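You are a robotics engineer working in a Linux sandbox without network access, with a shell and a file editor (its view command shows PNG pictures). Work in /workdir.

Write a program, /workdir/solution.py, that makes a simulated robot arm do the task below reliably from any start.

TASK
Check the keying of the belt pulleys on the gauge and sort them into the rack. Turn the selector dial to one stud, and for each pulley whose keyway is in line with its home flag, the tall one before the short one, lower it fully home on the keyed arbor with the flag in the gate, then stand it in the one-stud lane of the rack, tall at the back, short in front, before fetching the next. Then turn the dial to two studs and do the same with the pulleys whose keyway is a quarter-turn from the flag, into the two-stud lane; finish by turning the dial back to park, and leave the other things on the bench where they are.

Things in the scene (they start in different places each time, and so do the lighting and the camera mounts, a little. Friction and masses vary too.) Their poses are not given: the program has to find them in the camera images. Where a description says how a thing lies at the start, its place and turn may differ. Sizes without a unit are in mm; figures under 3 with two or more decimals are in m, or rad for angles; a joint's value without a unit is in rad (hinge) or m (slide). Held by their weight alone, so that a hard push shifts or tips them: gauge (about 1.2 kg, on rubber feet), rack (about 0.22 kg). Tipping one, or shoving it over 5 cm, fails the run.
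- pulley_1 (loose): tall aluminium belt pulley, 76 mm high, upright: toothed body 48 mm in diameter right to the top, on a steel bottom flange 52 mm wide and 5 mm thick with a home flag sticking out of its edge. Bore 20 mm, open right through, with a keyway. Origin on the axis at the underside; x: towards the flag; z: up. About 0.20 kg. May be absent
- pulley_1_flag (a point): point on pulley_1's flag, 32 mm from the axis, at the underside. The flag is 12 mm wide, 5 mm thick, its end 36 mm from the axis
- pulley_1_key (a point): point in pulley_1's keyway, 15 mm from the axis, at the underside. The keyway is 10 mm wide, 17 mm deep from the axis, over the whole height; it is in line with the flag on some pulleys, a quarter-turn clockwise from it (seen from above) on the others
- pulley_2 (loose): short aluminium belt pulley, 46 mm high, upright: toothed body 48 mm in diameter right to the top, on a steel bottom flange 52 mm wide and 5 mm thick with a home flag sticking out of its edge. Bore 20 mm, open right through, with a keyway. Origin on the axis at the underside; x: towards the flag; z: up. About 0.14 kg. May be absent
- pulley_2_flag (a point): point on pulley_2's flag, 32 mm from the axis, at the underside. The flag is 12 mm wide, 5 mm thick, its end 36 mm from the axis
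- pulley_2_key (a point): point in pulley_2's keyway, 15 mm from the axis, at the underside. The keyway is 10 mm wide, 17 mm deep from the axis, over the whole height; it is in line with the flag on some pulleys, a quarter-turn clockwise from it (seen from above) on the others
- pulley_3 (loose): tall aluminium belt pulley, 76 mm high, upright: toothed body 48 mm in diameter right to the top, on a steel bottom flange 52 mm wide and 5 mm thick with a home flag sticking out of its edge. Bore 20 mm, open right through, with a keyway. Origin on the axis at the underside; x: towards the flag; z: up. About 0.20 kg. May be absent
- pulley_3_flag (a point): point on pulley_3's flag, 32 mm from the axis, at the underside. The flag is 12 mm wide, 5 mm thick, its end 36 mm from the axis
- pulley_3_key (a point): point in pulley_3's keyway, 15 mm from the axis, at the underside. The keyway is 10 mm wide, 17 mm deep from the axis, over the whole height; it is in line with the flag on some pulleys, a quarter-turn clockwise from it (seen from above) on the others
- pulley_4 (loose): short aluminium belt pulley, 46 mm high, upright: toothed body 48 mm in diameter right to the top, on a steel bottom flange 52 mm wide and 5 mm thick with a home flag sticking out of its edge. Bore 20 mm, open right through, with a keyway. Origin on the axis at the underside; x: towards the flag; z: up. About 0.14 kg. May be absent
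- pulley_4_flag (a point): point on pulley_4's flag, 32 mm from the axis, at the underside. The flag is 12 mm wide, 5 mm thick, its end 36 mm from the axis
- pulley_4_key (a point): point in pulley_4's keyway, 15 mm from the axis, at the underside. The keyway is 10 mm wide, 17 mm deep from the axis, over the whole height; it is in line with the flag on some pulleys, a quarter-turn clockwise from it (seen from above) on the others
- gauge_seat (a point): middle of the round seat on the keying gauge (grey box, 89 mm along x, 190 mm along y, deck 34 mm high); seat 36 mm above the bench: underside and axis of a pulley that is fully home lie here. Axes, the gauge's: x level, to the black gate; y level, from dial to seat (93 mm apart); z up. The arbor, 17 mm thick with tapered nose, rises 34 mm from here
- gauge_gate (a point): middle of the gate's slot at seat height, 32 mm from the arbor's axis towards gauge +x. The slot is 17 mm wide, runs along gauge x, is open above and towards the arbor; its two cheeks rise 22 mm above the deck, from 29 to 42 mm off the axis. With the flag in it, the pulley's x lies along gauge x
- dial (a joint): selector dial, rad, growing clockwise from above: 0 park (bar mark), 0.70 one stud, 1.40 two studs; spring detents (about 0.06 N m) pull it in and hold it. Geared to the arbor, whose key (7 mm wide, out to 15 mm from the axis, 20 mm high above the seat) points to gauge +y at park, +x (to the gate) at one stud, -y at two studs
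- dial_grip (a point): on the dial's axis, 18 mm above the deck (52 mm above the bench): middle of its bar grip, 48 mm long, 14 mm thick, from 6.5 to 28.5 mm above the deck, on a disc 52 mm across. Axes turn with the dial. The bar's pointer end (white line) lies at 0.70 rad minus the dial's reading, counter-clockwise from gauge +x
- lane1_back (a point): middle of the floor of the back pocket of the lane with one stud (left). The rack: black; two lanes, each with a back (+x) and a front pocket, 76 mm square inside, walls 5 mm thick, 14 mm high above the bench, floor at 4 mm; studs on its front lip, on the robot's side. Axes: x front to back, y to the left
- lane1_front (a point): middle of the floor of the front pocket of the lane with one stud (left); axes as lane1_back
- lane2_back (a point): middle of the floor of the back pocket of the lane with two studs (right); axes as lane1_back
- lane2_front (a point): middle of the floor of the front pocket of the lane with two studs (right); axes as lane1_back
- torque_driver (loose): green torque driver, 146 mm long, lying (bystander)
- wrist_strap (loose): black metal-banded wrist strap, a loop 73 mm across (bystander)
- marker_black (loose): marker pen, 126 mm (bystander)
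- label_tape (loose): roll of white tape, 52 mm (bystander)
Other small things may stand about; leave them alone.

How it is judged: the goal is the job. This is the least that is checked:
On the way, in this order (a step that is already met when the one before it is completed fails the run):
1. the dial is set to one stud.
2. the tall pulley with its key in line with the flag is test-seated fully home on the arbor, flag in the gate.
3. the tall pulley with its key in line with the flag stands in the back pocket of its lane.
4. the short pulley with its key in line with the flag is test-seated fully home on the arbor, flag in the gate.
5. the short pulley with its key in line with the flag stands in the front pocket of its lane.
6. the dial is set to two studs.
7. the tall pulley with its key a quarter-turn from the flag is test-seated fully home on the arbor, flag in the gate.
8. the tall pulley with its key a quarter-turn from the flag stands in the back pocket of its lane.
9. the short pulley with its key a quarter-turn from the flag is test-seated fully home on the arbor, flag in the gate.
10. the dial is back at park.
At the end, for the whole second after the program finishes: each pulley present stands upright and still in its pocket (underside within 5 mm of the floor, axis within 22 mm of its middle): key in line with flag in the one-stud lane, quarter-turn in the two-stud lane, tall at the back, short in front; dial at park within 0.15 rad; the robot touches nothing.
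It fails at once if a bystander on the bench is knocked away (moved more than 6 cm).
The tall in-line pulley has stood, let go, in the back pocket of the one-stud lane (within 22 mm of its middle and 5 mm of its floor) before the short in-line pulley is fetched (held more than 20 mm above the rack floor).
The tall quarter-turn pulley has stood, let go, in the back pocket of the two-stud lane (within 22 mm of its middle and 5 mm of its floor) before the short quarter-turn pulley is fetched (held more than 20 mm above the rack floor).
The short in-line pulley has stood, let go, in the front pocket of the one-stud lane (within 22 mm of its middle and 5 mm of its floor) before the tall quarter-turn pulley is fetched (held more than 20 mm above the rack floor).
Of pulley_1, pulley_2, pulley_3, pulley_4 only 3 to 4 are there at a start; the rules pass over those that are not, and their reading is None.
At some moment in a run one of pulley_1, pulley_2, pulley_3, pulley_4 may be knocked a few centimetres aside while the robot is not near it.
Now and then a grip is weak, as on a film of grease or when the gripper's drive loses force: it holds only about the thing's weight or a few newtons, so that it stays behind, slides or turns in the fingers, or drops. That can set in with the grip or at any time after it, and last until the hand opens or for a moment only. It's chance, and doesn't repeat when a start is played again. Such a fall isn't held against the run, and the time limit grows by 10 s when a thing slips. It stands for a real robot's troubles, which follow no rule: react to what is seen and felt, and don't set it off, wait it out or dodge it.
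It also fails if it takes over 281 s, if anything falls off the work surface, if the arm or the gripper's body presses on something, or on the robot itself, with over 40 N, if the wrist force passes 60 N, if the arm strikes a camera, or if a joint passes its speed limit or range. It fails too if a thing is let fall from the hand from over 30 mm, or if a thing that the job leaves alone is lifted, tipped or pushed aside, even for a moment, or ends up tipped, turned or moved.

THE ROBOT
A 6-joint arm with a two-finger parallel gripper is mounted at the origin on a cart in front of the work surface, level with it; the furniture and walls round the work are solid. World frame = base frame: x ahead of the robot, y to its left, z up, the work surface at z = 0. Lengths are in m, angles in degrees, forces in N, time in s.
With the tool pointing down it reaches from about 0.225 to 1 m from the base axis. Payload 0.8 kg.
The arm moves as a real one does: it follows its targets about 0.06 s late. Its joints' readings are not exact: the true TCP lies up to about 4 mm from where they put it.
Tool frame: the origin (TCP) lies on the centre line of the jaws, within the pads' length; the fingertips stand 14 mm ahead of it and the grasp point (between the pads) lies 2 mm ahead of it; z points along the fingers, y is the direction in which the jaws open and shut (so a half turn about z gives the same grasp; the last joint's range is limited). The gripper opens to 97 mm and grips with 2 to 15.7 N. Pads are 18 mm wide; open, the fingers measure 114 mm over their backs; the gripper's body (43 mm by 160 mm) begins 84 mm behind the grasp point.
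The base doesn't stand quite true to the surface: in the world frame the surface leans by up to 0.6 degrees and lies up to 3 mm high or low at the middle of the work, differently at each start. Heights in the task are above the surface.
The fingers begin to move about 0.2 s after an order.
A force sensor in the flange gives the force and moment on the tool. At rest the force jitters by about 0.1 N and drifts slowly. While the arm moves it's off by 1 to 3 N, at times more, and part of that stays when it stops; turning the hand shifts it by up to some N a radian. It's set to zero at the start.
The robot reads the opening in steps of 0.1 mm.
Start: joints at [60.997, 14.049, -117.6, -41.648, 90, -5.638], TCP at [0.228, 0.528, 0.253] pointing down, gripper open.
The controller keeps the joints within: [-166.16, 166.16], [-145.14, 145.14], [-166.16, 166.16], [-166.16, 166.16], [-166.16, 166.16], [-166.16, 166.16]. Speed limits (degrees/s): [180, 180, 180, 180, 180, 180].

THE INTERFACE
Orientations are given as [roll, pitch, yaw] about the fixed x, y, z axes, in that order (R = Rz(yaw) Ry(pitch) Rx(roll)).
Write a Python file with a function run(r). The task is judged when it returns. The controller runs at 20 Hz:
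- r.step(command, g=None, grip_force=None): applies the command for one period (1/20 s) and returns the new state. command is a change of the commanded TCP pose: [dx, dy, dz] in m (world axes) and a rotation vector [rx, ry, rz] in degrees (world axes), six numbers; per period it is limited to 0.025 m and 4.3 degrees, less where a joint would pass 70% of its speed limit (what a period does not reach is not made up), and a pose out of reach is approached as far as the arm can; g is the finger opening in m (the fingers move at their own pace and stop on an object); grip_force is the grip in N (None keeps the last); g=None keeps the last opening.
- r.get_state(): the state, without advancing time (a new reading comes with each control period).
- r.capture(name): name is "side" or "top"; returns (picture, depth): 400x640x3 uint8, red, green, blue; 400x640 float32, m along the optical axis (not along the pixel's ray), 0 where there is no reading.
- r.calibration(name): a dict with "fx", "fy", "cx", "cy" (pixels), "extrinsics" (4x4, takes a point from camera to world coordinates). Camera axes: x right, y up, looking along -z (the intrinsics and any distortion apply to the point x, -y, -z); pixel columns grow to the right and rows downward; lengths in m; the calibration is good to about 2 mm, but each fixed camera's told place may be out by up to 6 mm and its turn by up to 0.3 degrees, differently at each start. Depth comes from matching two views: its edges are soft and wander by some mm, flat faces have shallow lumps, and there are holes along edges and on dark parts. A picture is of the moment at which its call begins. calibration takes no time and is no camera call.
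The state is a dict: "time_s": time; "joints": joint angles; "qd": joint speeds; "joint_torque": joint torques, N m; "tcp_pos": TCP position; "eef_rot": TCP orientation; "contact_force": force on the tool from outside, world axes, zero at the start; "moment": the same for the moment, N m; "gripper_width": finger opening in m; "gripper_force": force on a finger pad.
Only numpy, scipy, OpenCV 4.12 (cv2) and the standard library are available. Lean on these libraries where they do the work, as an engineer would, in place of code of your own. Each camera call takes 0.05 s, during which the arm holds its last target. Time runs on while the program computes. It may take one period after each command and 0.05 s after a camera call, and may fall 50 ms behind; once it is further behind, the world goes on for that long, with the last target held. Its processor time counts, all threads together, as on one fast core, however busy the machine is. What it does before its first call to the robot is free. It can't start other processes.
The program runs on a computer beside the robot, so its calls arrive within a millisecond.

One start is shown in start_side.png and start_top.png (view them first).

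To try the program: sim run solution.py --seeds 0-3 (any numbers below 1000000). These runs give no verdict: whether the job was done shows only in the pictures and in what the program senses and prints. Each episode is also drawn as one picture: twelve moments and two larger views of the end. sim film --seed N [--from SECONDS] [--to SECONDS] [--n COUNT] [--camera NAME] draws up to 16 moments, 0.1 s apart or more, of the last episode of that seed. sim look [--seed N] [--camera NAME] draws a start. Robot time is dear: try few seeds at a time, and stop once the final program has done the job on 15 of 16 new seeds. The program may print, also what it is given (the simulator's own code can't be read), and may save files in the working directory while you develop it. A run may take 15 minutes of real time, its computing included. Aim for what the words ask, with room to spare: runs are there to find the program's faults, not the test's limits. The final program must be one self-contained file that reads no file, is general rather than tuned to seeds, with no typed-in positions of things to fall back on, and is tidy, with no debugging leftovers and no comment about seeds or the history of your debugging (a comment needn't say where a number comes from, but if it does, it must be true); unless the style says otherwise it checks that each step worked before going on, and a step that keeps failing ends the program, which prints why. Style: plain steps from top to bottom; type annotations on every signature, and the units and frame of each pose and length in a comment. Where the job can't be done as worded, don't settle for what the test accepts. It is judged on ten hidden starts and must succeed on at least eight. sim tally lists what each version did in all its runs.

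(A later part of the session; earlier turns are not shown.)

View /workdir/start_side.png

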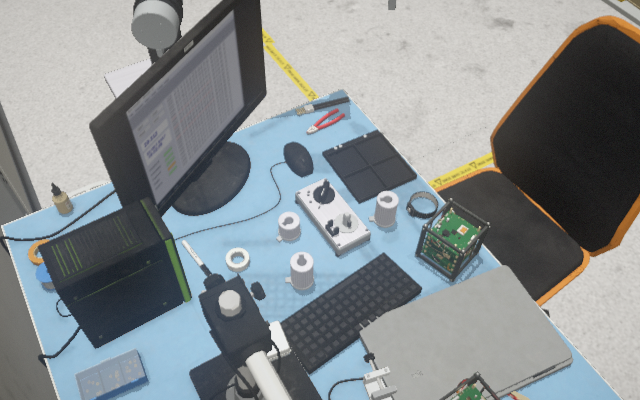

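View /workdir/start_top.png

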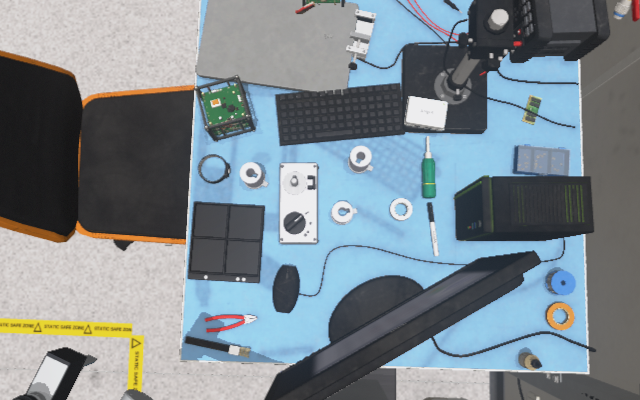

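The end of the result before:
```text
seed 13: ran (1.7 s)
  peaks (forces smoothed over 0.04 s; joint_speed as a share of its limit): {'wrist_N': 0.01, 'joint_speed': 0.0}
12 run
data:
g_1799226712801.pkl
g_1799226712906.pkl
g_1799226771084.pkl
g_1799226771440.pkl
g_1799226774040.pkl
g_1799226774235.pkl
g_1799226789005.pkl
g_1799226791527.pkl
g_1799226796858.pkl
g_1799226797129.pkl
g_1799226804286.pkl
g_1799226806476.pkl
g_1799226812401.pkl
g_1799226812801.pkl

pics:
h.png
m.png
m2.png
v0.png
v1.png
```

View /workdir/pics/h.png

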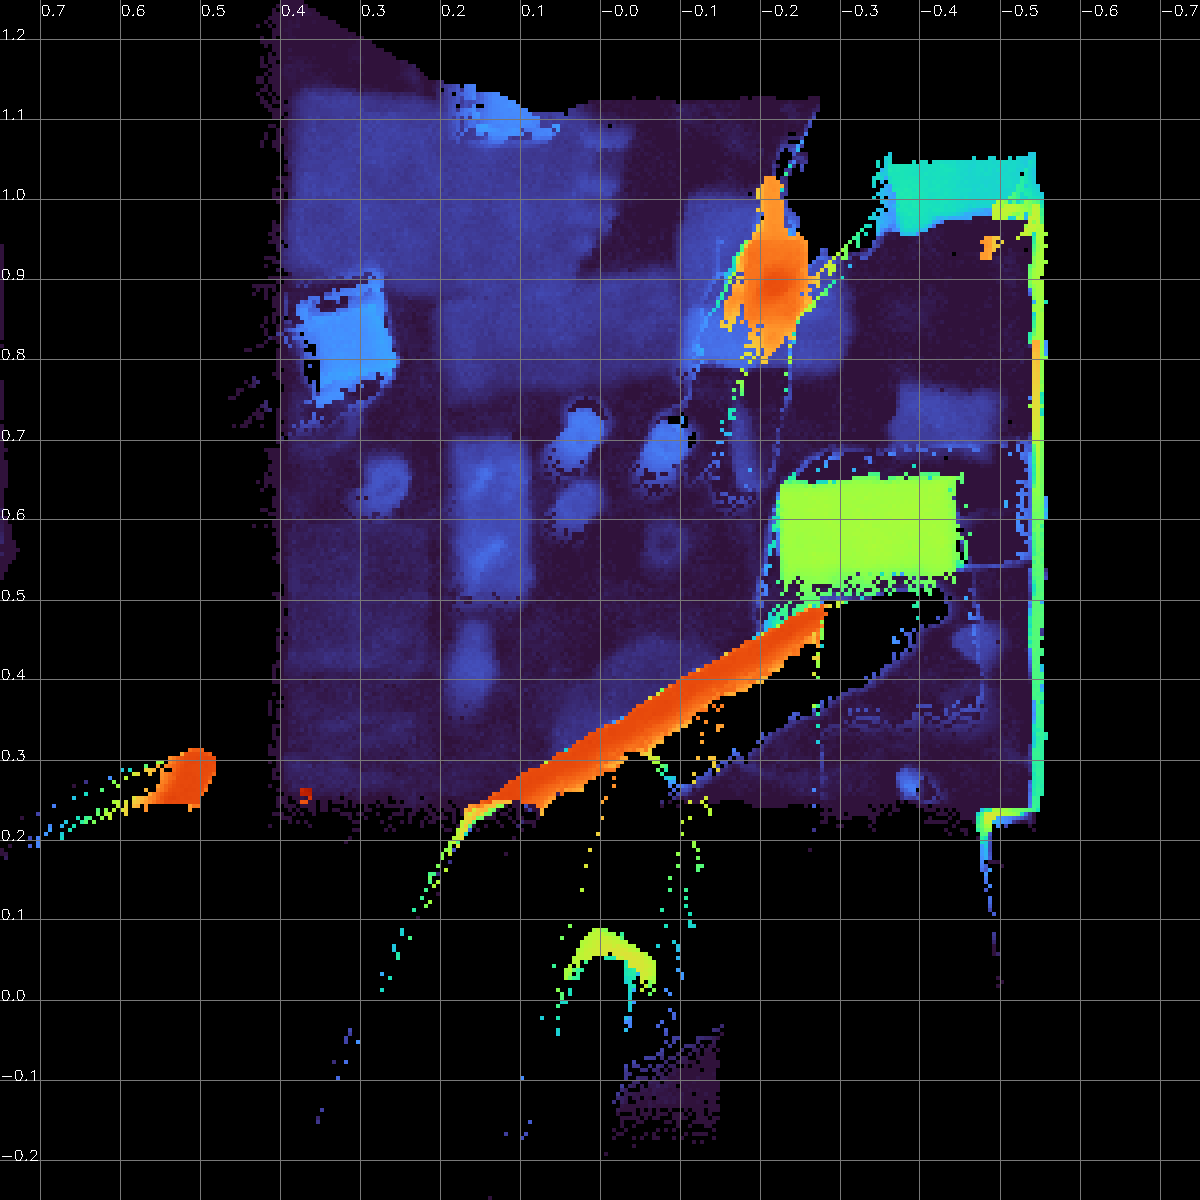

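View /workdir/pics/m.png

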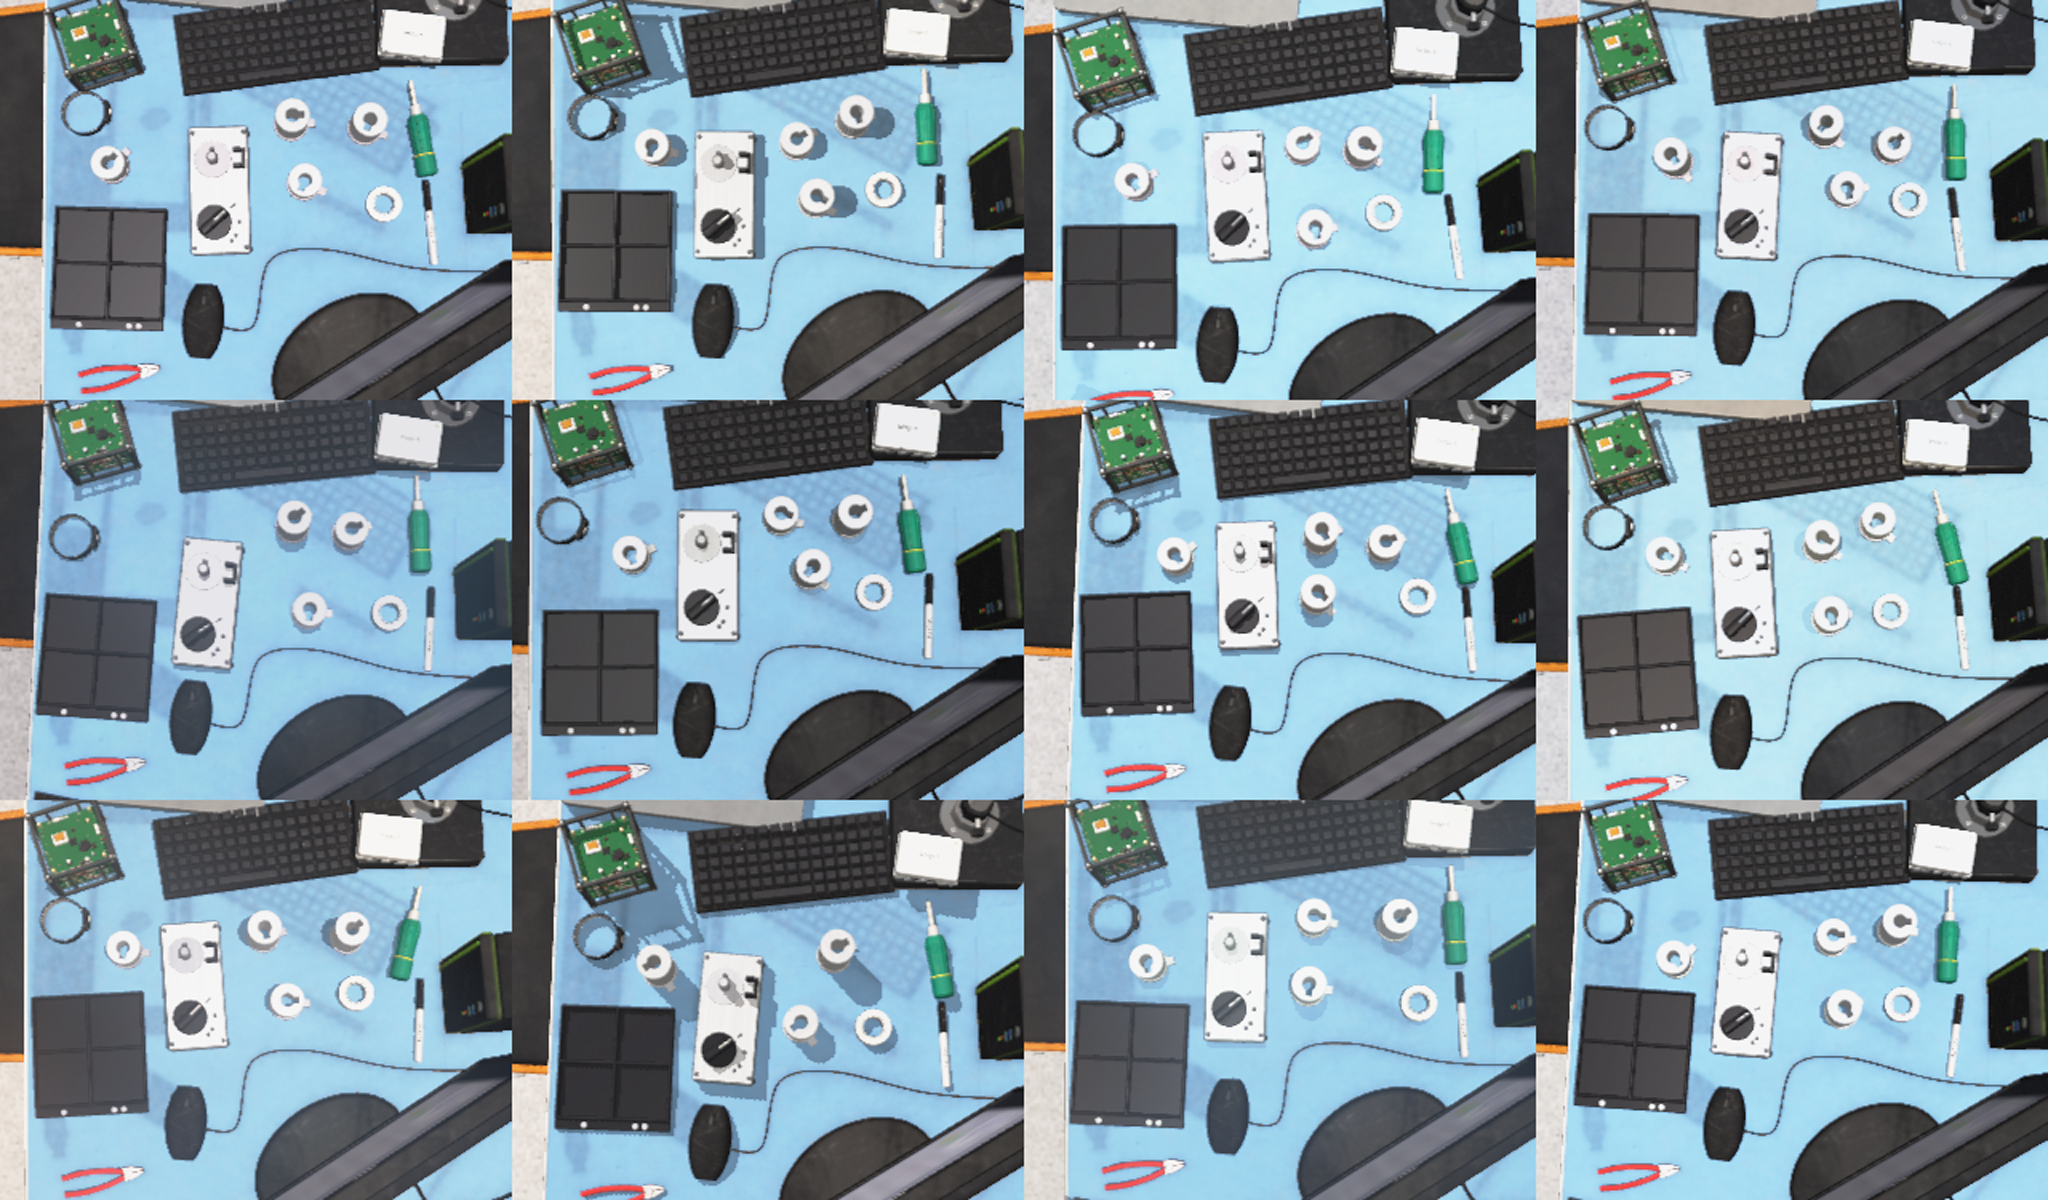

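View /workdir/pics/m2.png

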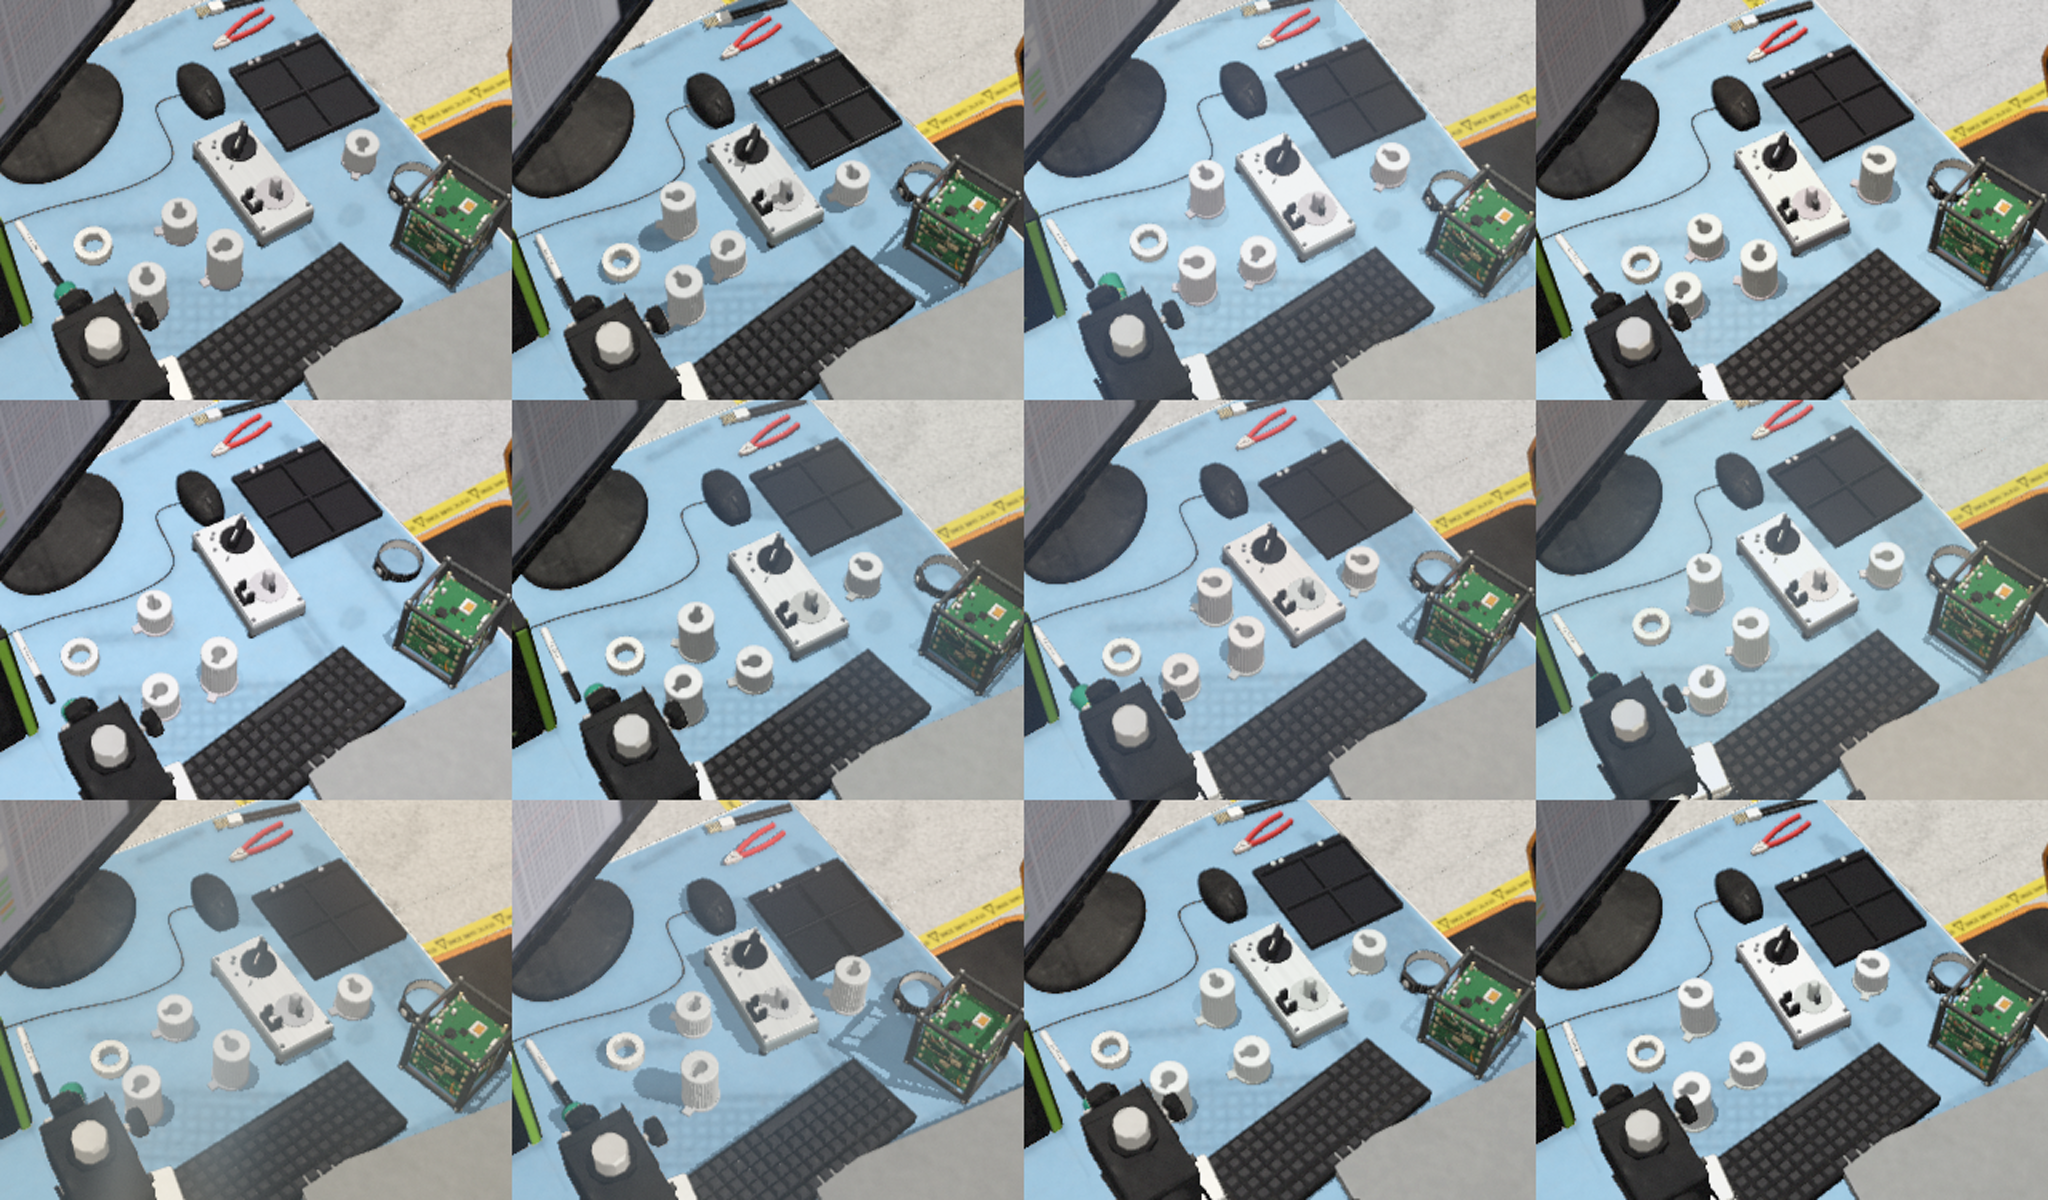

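```bash
cd /workdir; cat > ex1.py <<'E'
import numpy as np, pickle
from scipy.spatial.transform import Rotation as Ro
def run(r):
    log=[];ims=[]
    s=r.get_state(); p=np.array(s['tcp_pos']); R=Ro.from_euler('xyz',s['eef_rot'],degrees=True)
    def go(q,e,T,g=None):
        nonlocal p,R
        R1=Ro.from_euler('xyz',e,degrees=True); rv=(R1*R.inv()).as_rotvec(degrees=True); d=np.array(q)-p
        n=int(T*20); u=np.linspace(0,1,n+1); u=u*u*(3-2*u)
        for du in np.diff(u):
            p=p+d*du; s=r.step(list(d*du)+list(rv*du),g); s['cmd']=p.copy(); log.append(s)
        R=R1
        for _ in range(8): s=r.step([0]*6); s['cmd']=p.copy(); log.append(s)
        ims.append((s,r.capture('top'),r.capture('side')))
        print(np.round(s['tcp_pos']-p,4),s['joints'].round(1),s['contact_force'].round(2),s['gripper_width'])
    go([.45,.45,.3],[165,10,50],2)
    go([.6,.35,.2],[180,0,90],2,.05)
    go([.5,.33,.12],[180,0,0],2,0.)
    go([.5,.33,.12],[180,0,90],2,.097)
    pickle.dump((log,ims),open('/workdir/data/ex1.pkl','wb'))
E
sim run ex1.py --seeds 0 --film; ls pics
```

```text
seed 0: ran (11.3 s)
  peaks (forces smoothed over 0.04 s; joint_speed as a share of its limit): {'wrist_N': 0.49, 'joint_speed': 0.39}
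  printed:
    [0.0005 0.0004 0.0008] [ 44.8  19.2 -99.8 -20.6  74.2  -5.4] [ 1.65 -0.49 -2.23] 0.096556
    [0.0002 0.0001 0.0005] [  25.6   29.6 -102.6  -42.2   90.1  -64.4] [-3.78  0.13 -0.19] 0.049995
    [0.0009 0.0005 0.0012] [  28.    29.8 -120.   -60.    90.    28. ] [ 6.81 -6.28  0.3 ] 0.000505
    [0.0001 0.0009 0.0009] [  28.1   29.8 -120.1  -60.    90.1  -62. ] [-3.1  -0.17  0.06] 0.096556
seed 0 drawn, picture: /workdir/pics/film_15_0.png
1 run
film_15_0.png
h.png
m.png
m2.png
v0.png
v1.png
```

View /workdir/pics/film_15_0.png

```bash
cd /workdir; cat > kin.py <<'E'
import numpy as np,pickle,cv2
from scipy.spatial.transform import Rotation as Ro
log,ims=pickle.load(open('data/ex1.pkl','rb'))
A=[];b=[]
for s in log:
    q=np.radians(s['joints']); R=Ro.from_euler('xyz',s['eef_rot'],degrees=True).as_matrix()
    er=np.array([np.cos(q[0]),np.sin(q[0]),0]); et=np.array([-er[1],er[0],0]); ez=np.array([0,0,1.])
    f=lambda a:er*np.sin(a)+ez*np.cos(a)
    A.append(np.stack([ez,f(q[1]),f(q[1]-q[2]),f(q[1]-q[2]+q[3]),et,R[:,2]],1)); b.append(s['tcp_pos'])
A=np.vstack(A);b=np.concatenate(b)
x=np.linalg.lstsq(A,b,rcond=None)[0];print(x,np.abs(A@x-b).max())
for s in log[::3]: print(round(s['time_s'],2),((s['tcp_pos']-s['cmd'])*1000).round(1),s['contact_force'].round(2),s['moment'].round(3),s['gripper_width'],round(s['gripper_force'],1))
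cv2.imwrite('pics/a.png',np.vstack([np.hstack([t[0],sd[0]]) for s,t,sd in ims])[...,::-1])
E
python3 kin.py
```

View /workdir/pics/a.png

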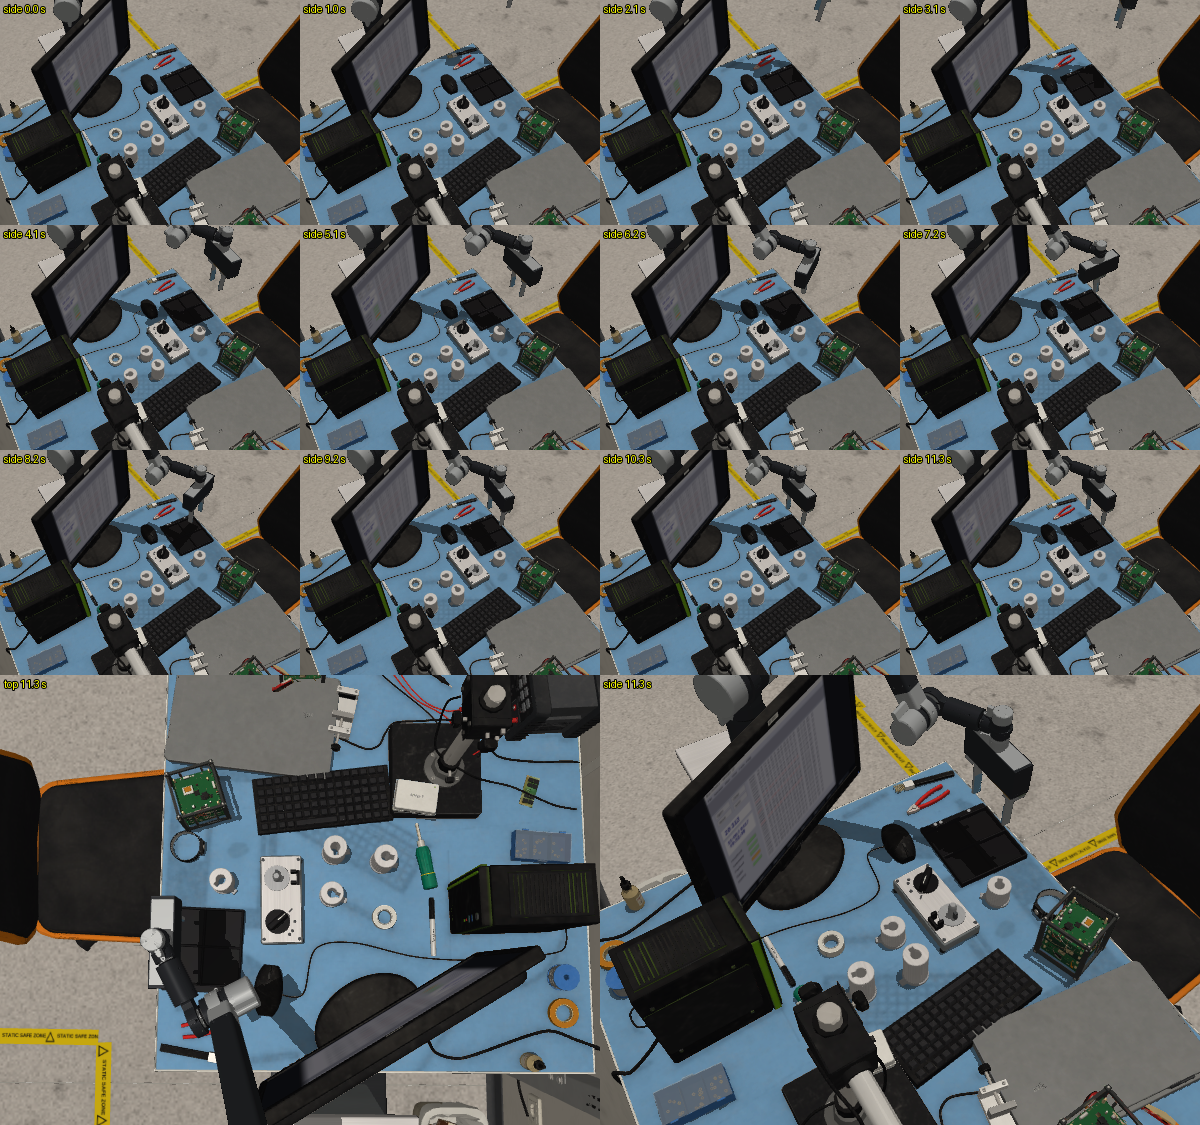

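```text
[0.2455  0.49055 0.40893 0.14755 0.05648 0.19711] 1.1102230246251565e-15
0.05 [-0.4  0.1 -0.1] [-0.03 -0.01  0.02] [-0.001  0.    -0.005] 0.096556 0.0
0.2 [-5.   0.5 -2.1] [-1.27  0.62 -0.54] [-0.007  0.036 -0.015] 0.096556 0.0
0.35 [-6.3  1.4 -2.2] [-0.5   1.46  0.34] [0.02  0.024 0.012] 0.096556 0.0
0.5 [-6.4  2.3 -1.3] [-0.35  0.11 -0.18] [0.012 0.008 0.008] 0.096556 0.0
0.65 [-6.8  2.6  0.1] [-0.38  1.05 -0.46] [ 0.043  0.024 -0.006] 0.096556 0.0
0.8 [-7.2  2.8  2.6] [-0.37  0.22 -0.95] [0.014 0.008 0.006] 0.096556 0.0
0.95 [-7.4  2.9  1.8] [-0.07 -0.9  -1.39] [0.051 0.014 0.005] 0.096556 0.0
1.1 [-7.4  2.9  0.1] [ 0.77 -0.24 -1.49] [ 0.077  0.004 -0.004] 0.096556 0.0
1.25 [-7.   2.9 -0.5] [ 0.66 -0.46 -1.28] [0.064 0.    0.009] 0.096556 0.0
1.4 [-6.2  2.7 -0.6] [ 1.27  0.6  -1.97] [ 0.088 -0.    -0.005] 0.096556 0.0
1.55 [-5.2  2.3 -0.4] [ 1.41 -0.26 -1.62] [ 0.085 -0.033  0.009] 0.096556 0.0
1.7 [-3.7  1.9 -0.1] [ 1.61 -0.95 -1.92] [ 0.087 -0.017 -0.004] 0.096556 0.0
1.85 [-2.   1.3  0.2] [ 2.28 -0.85 -2.18] [ 0.109 -0.04   0.005] 0.096556 0.0
2.0 [0.1 0.5 0.7] [ 1.97 -1.05 -1.89] [ 0.119 -0.045  0.002] 0.096556 0.0
2.15 [0.5 0.4 0.8] [ 1.65 -0.67 -2.44] [ 0.114 -0.03   0.003] 0.096556 0.0
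2.3 [0.5 0.4 0.8] [ 1.52 -0.65 -2.32] [ 0.133 -0.02   0.008] 0.096556 0.0
2.55 [0.2 0.6 0.9] [ 1.66 -0.8  -2.47] [ 0.105 -0.009  0.003] 0.096556 0.0
2.7 [-0.7  2.8  4.6] [ 1.34 -0.48 -2.54] [ 0.111 -0.008  0.003] 0.096556 0.0
2.85 [-1.1  4.4  6.6] [ 1.44 -1.24 -1.19] [ 0.112 -0.008 -0.003] 0.080497 0.0
3.0 [-2.2  4.9  6.9] [ 0.63 -1.63 -1.11] [0.122 0.009 0.01 ] 0.05858 0.0
3.15 [-2.9  5.3  7.5] [ 0.89 -0.02 -1.75] [ 0.105  0.027 -0.005] 0.050399 0.0
3.3 [-3.3  5.6  7.7] [ 0.15 -0.4  -1.56] [ 0.089  0.035 -0.007] 0.049995 0.0
3.45 [-3.5  5.6  7.8] [-0.84  0.2  -0.16] [ 0.083  0.055 -0.   ] 0.049995 0.0
3.6 [-3.4  5.5  7.7] [-1.82  0.24 -1.87] [ 0.066  0.065 -0.   ] 0.049995 0.0
3.75 [-3.1  5.1  7.3] [-1.61  0.37 -0.99] [ 0.054  0.093 -0.004] 0.049995 0.0
3.9 [-4.2  3.7  4.9] [-1.97 -0.15 -1.25] [0.055 0.101 0.009] 0.049995 0.0
4.05 [-5.7  1.8  1.7] [-2.64  0.18 -0.39] [ 0.032  0.094 -0.002] 0.049995 0.0
4.2 [-4.5  1.1  1. ] [-2.68 -0.24  0.48] [ 0.011  0.109 -0.007] 0.049995 0.0
4.35 [-3.2  0.2  0.1] [-3.41 -0.46 -0.67] [-0.008  0.107  0.01 ] 0.049995 0.0
4.5 [-0.9 -0.3 -0.2] [-3.36 -0.02  0.02] [-0.004  0.112  0.005] 0.049995 0.0
4.65 [-0.  -0.1  0.2] [-3.75  0.26 -0.03] [0.008 0.142 0.016] 0.049995 0.0
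4.8 [0.1 0.1 0.4] [-3.77  0.13 -0.22] [-0.012  0.12   0.012] 0.049995 0.0
5.05 [0.5 0.2 0.8] [-4.11 -0.02 -0.09] [-0.005  0.122 -0.003] 0.049995 0.0
5.2 [4.  1.2 3.6] [-3.69 -0.47 -0.68] [-0.003  0.13   0.019] 0.049995 0.0
5.35 [7.3 1.3 5.2] [-2.19  0.44  1.11] [0.008 0.085 0.018] 0.033936 0.0
5.5 [ 8.7 -0.2  4.1] [-2.06 -0.11  0.25] [0.015 0.051 0.018] 0.012019 0.0
5.65 [ 9.5 -0.8  3.1] [-0.81  0.26  0.95] [ 0.021 -0.     0.007] 0.000606 0.0
5.8 [ 9.7 -0.7  2.2] [ 1.41 -0.19  0.51] [ 0.011 -0.023 -0.003] 0.000505 0.0
5.95 [ 9.8 -0.6  1.7] [ 3.45 -0.54  0.88] [-0.007 -0.075 -0.013] 0.000505 0.0
6.1 [ 9.7 -0.4  1.8] [ 3.86 -0.6   0.85] [-0.035 -0.116 -0.03 ] 0.000505 0.0
6.25 [ 9.5 -0.2  2.4] [ 3.85 -2.41  0.53] [-0.066 -0.148 -0.03 ] 0.000505 0.0
6.4 [ 9.3 -0.1  3.5] [ 5.12 -3.22 -0.34] [-0.101 -0.177 -0.054] 0.000505 0.0
6.55 [9.  0.1 4.7] [ 5.04 -4.93 -0.05] [-0.142 -0.185 -0.043] 0.000505 0.0
6.7 [8.5 0.2 5.8] [ 7.47 -5.11  0.68] [-0.172 -0.209 -0.07 ] 0.000505 0.0
6.85 [7.8 0.2 5.7] [ 7.27 -5.77  0.77] [-0.187 -0.203 -0.083] 0.000505 0.0
7.0 [ 6.  -0.1  4.2] [ 6.62 -5.81  0.24] [-0.215 -0.211 -0.081] 0.000505 0.0
7.15 [ 3.1 -0.   2.4] [ 6.63 -5.91  0.52] [-0.199 -0.219 -0.085] 0.000505 0.0
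7.3 [1.5 0.4 1.6] [ 6.88 -6.22 -0.02] [-0.218 -0.23  -0.086] 0.000505 0.0
7.55 [0.4 0.6 1. ] [ 6.95 -6.11  0.24] [-0.198 -0.227 -0.077] 0.000505 0.0
7.7 [0.3 0.5 0.9] [ 6.66 -5.74 -0.09] [-0.199 -0.226 -0.086] 0.000505 0.0
7.85 [0.2 0.5 0.8] [ 6.86 -5.34  0.36] [-0.173 -0.218 -0.084] 0.016564 0.0
8.0 [0.2 0.5 0.8] [ 5.71 -4.6   0.28] [-0.151 -0.211 -0.062] 0.038481 0.0
8.15 [0.3 0.5 0.8] [ 5.07 -3.93  0.15] [-0.133 -0.186 -0.061] 0.0606 0.0
8.3 [0.3 0.5 0.8] [ 5.38 -2.79  0.14] [-0.088 -0.149 -0.043] 0.08282 0.0
8.45 [0.3 0.5 0.8] [ 3.3  -1.55  0.58] [-0.04  -0.142 -0.043] 0.095748 0.0
8.6 [0.3 0.5 0.9] [ 2.99 -1.41 -0.21] [-0.04  -0.085 -0.025] 0.096556 0.0
8.75 [0.3 0.5 0.8] [2.12 0.   0.22] [ 0.005 -0.057 -0.026] 0.096556 0.0
8.9 [0.3 0.5 0.8] [ 0.06 -0.55 -0.15] [-0.01   0.004 -0.003] 0.096556 0.0
9.05 [0.3 0.5 0.8] [-1.61 -0.37  0.19] [ 0.007  0.044 -0.007] 0.096556 0.0
9.2 [0.3 0.5 0.8] [-1.86 -0.37 -0.07] [-0.004  0.071  0.008] 0.096556 0.0
9.35 [0.3 0.5 0.8] [-2.1   0.03 -0.1 ] [-0.001  0.076  0.005] 0.096556 0.0
9.5 [0.2 0.6 0.8] [-3.08 -0.   -0.15] [0.016 0.099 0.014] 0.096556 0.0
9.65 [0.1 0.8 0.9] [-3.04 -0.46  0.23] [-0.003  0.101  0.01 ] 0.096556 0.0
9.8 [0.1 0.9 0.8] [-3.01 -0.16 -0.05] [-0.024  0.093  0.017] 0.096556 0.0
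```

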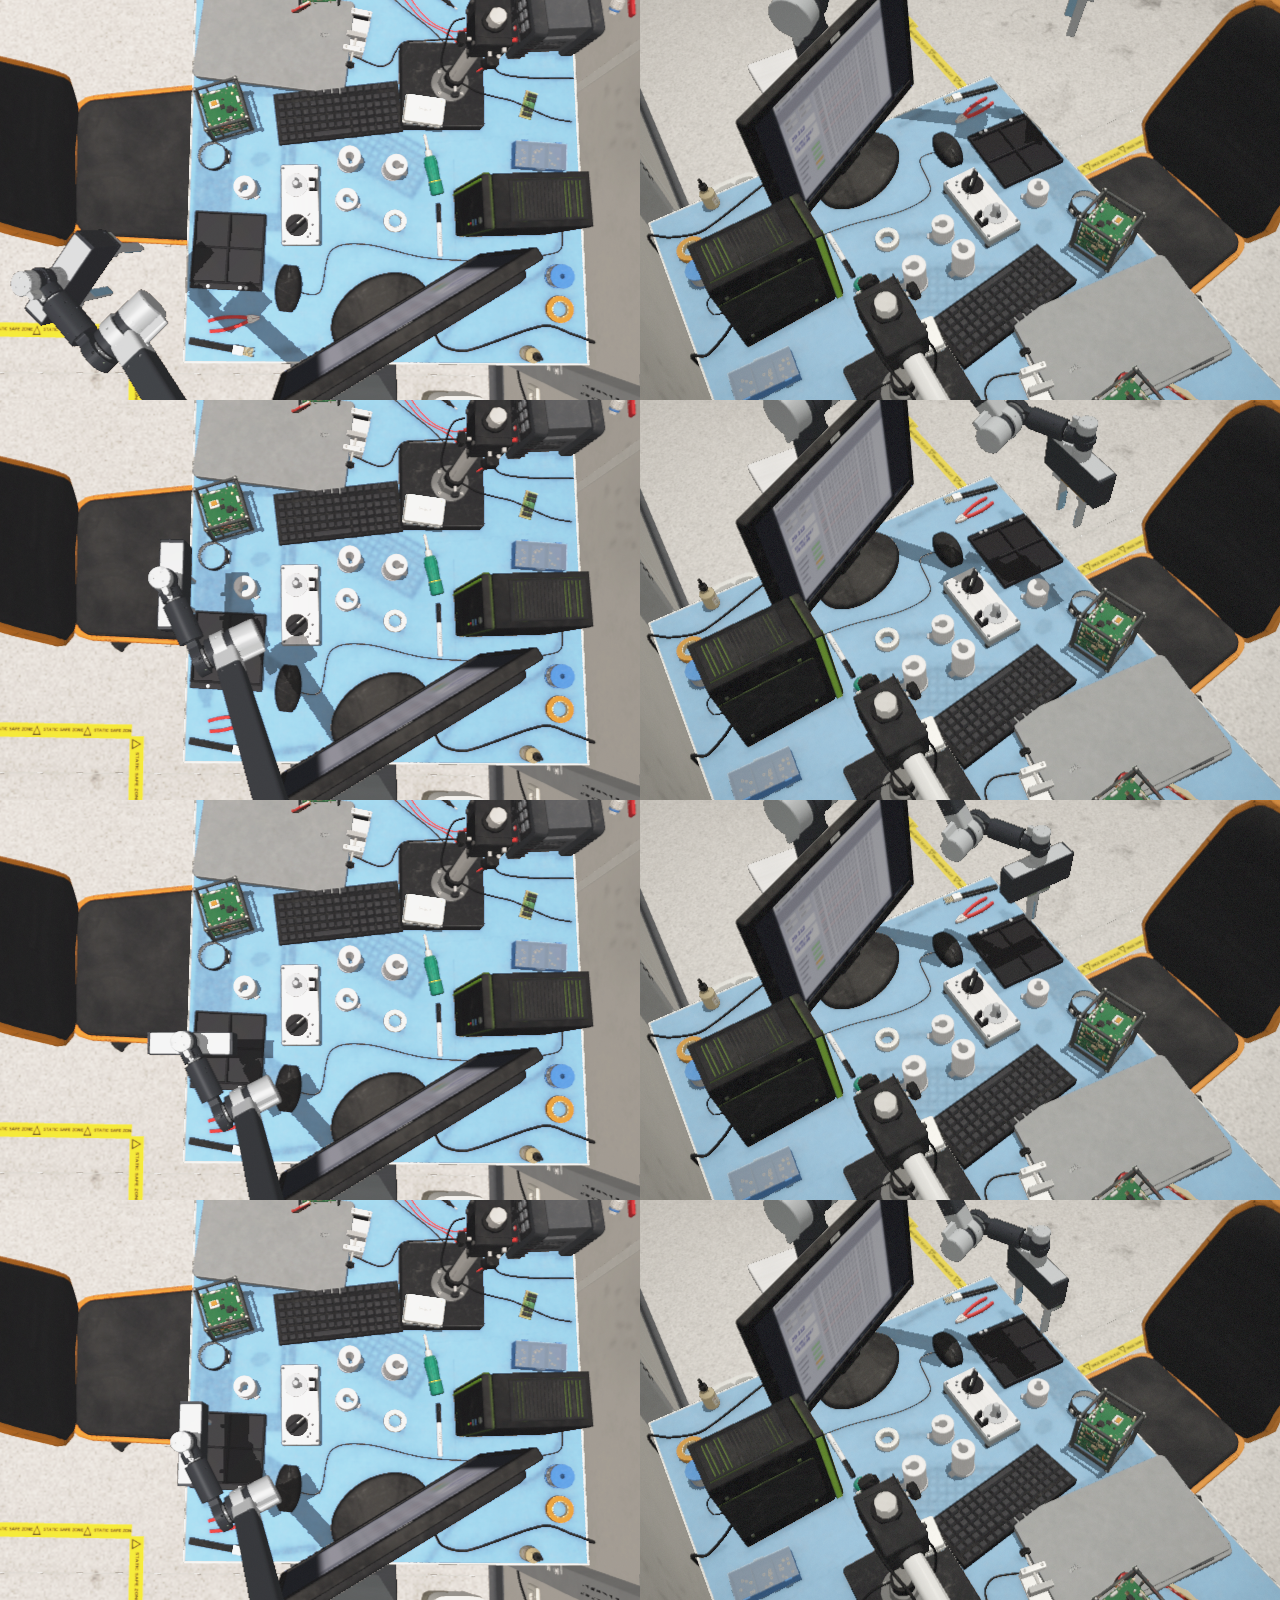

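```bash
cd /workdir; cat > kin2.py <<'E'
import numpy as np,pickle,cv2,glob
log,ims=pickle.load(open('data/ex1.pkl','rb'))
fs=sorted(glob.glob('data/g_*.pkl'))
d=pickle.load(open(fs[0],'rb'))
def world(dep,cal):
    v,u=np.mgrid[:400,:640]
    P=np.stack([(u-cal['cx'])/cal['fx']*dep,-(v-cal['cy'])/cal['fy']*dep,-dep],-1)
    E=cal['extrinsics'];return P@E[:3,:3].T+E[:3,3]
out=[]
for k in (1,3):
    s,t,sd=ims[k]; q=np.radians(s['joints'])
    er=np.array([np.cos(q[0]),np.sin(q[0]),0]); et=np.array([-er[1],er[0],0]); ez=np.array([0,0,1.])
    f=lambda a:er*np.sin(a)+ez*np.cos(a)
    J=[ez*.2455]; J+=[J[-1]+.49055*f(q[1])]; J+=[J[-1]+.40893*f(q[1]-q[2])]; J+=[J[-1]+.14755*f(q[1]-q[2]+q[3])+.05648*et]; J+=[s['tcp_pos']]
    A=np.zeros((800,800,3),np.uint8);B=np.zeros((800,800,3),np.uint8)
    for n,(im,dep) in (('top',t),('side',sd)):
        W=world(dep,d[n+'_cal']); m=(dep>0)&(W[...,2]>.1)&(np.abs(W@et)<.15)
        c=(0,255,0) if n=='top' else (255,128,255)
        for p in W[m]:
            cv2.circle(A,(int(p@er*1000+50),int(800-p[2]*1000)),0,c); cv2.circle(B,(int(p@er*1000+50),int(400-p@et*1000)),0,c)
    for a,b in zip(J,J[1:]):
        cv2.line(A,(int(a@er*1000+50),int(800-a[2]*1000)),(int(b@er*1000+50),int(800-b[2]*1000)),(0,0,255))
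        cv2.line(B,(int(a@er*1000+50),int(400-a@et*1000)),(int(b@er*1000+50),int(400-b@et*1000)),(0,0,255))
    out.append(np.hstack([A,B]))
cv2.imwrite('pics/a.png',np.vstack(out))
for f in fs[:8]:
    d=pickle.load(open(f,'rb'))
    for n in('top','side'):
        dep=d[n][0][1];W=world(dep,d[n+'_cal'])[dep>0]
        m=(W[:,0]>.2)&(W[:,0]<.55)&(W[:,1]<.1)&(W[:,1]>-.2)&(W[:,2]>.41)
        P=W[m]; u=P[:,0]*.87+P[:,1]*.49
        print(n,np.percentile(P[:,2],[50,98]).round(3),np.percentile(u,[1,50,99]).round(3),end=' | ')
    print()
E
python3 kin2.py
```

View /workdir/pics/a.png

```text
top [0.412 0.416] [0.272 0.283 0.293] | side [0.411 0.414] [0.275 0.284 0.29 ] | 
top [0.412 0.415] [0.271 0.282 0.291] | side [0.411 0.415] [0.279 0.289 0.298] | 
top [0.41  0.412] [0.267 0.278 0.285] | 
Traceback (most recent call last):
  File "/workdir/kin2.py", line 32, in <module>
    print(n,np.percentile(P[:,2],[50,98]).round(3),np.percentile(u,[1,50,99]).round(3),end=' | ')
            ~~~~~~~~~~~~~^^^^^^^^^^^^^^^^
IndexError: index -1 is out of bounds for axis 0 with size 0
```

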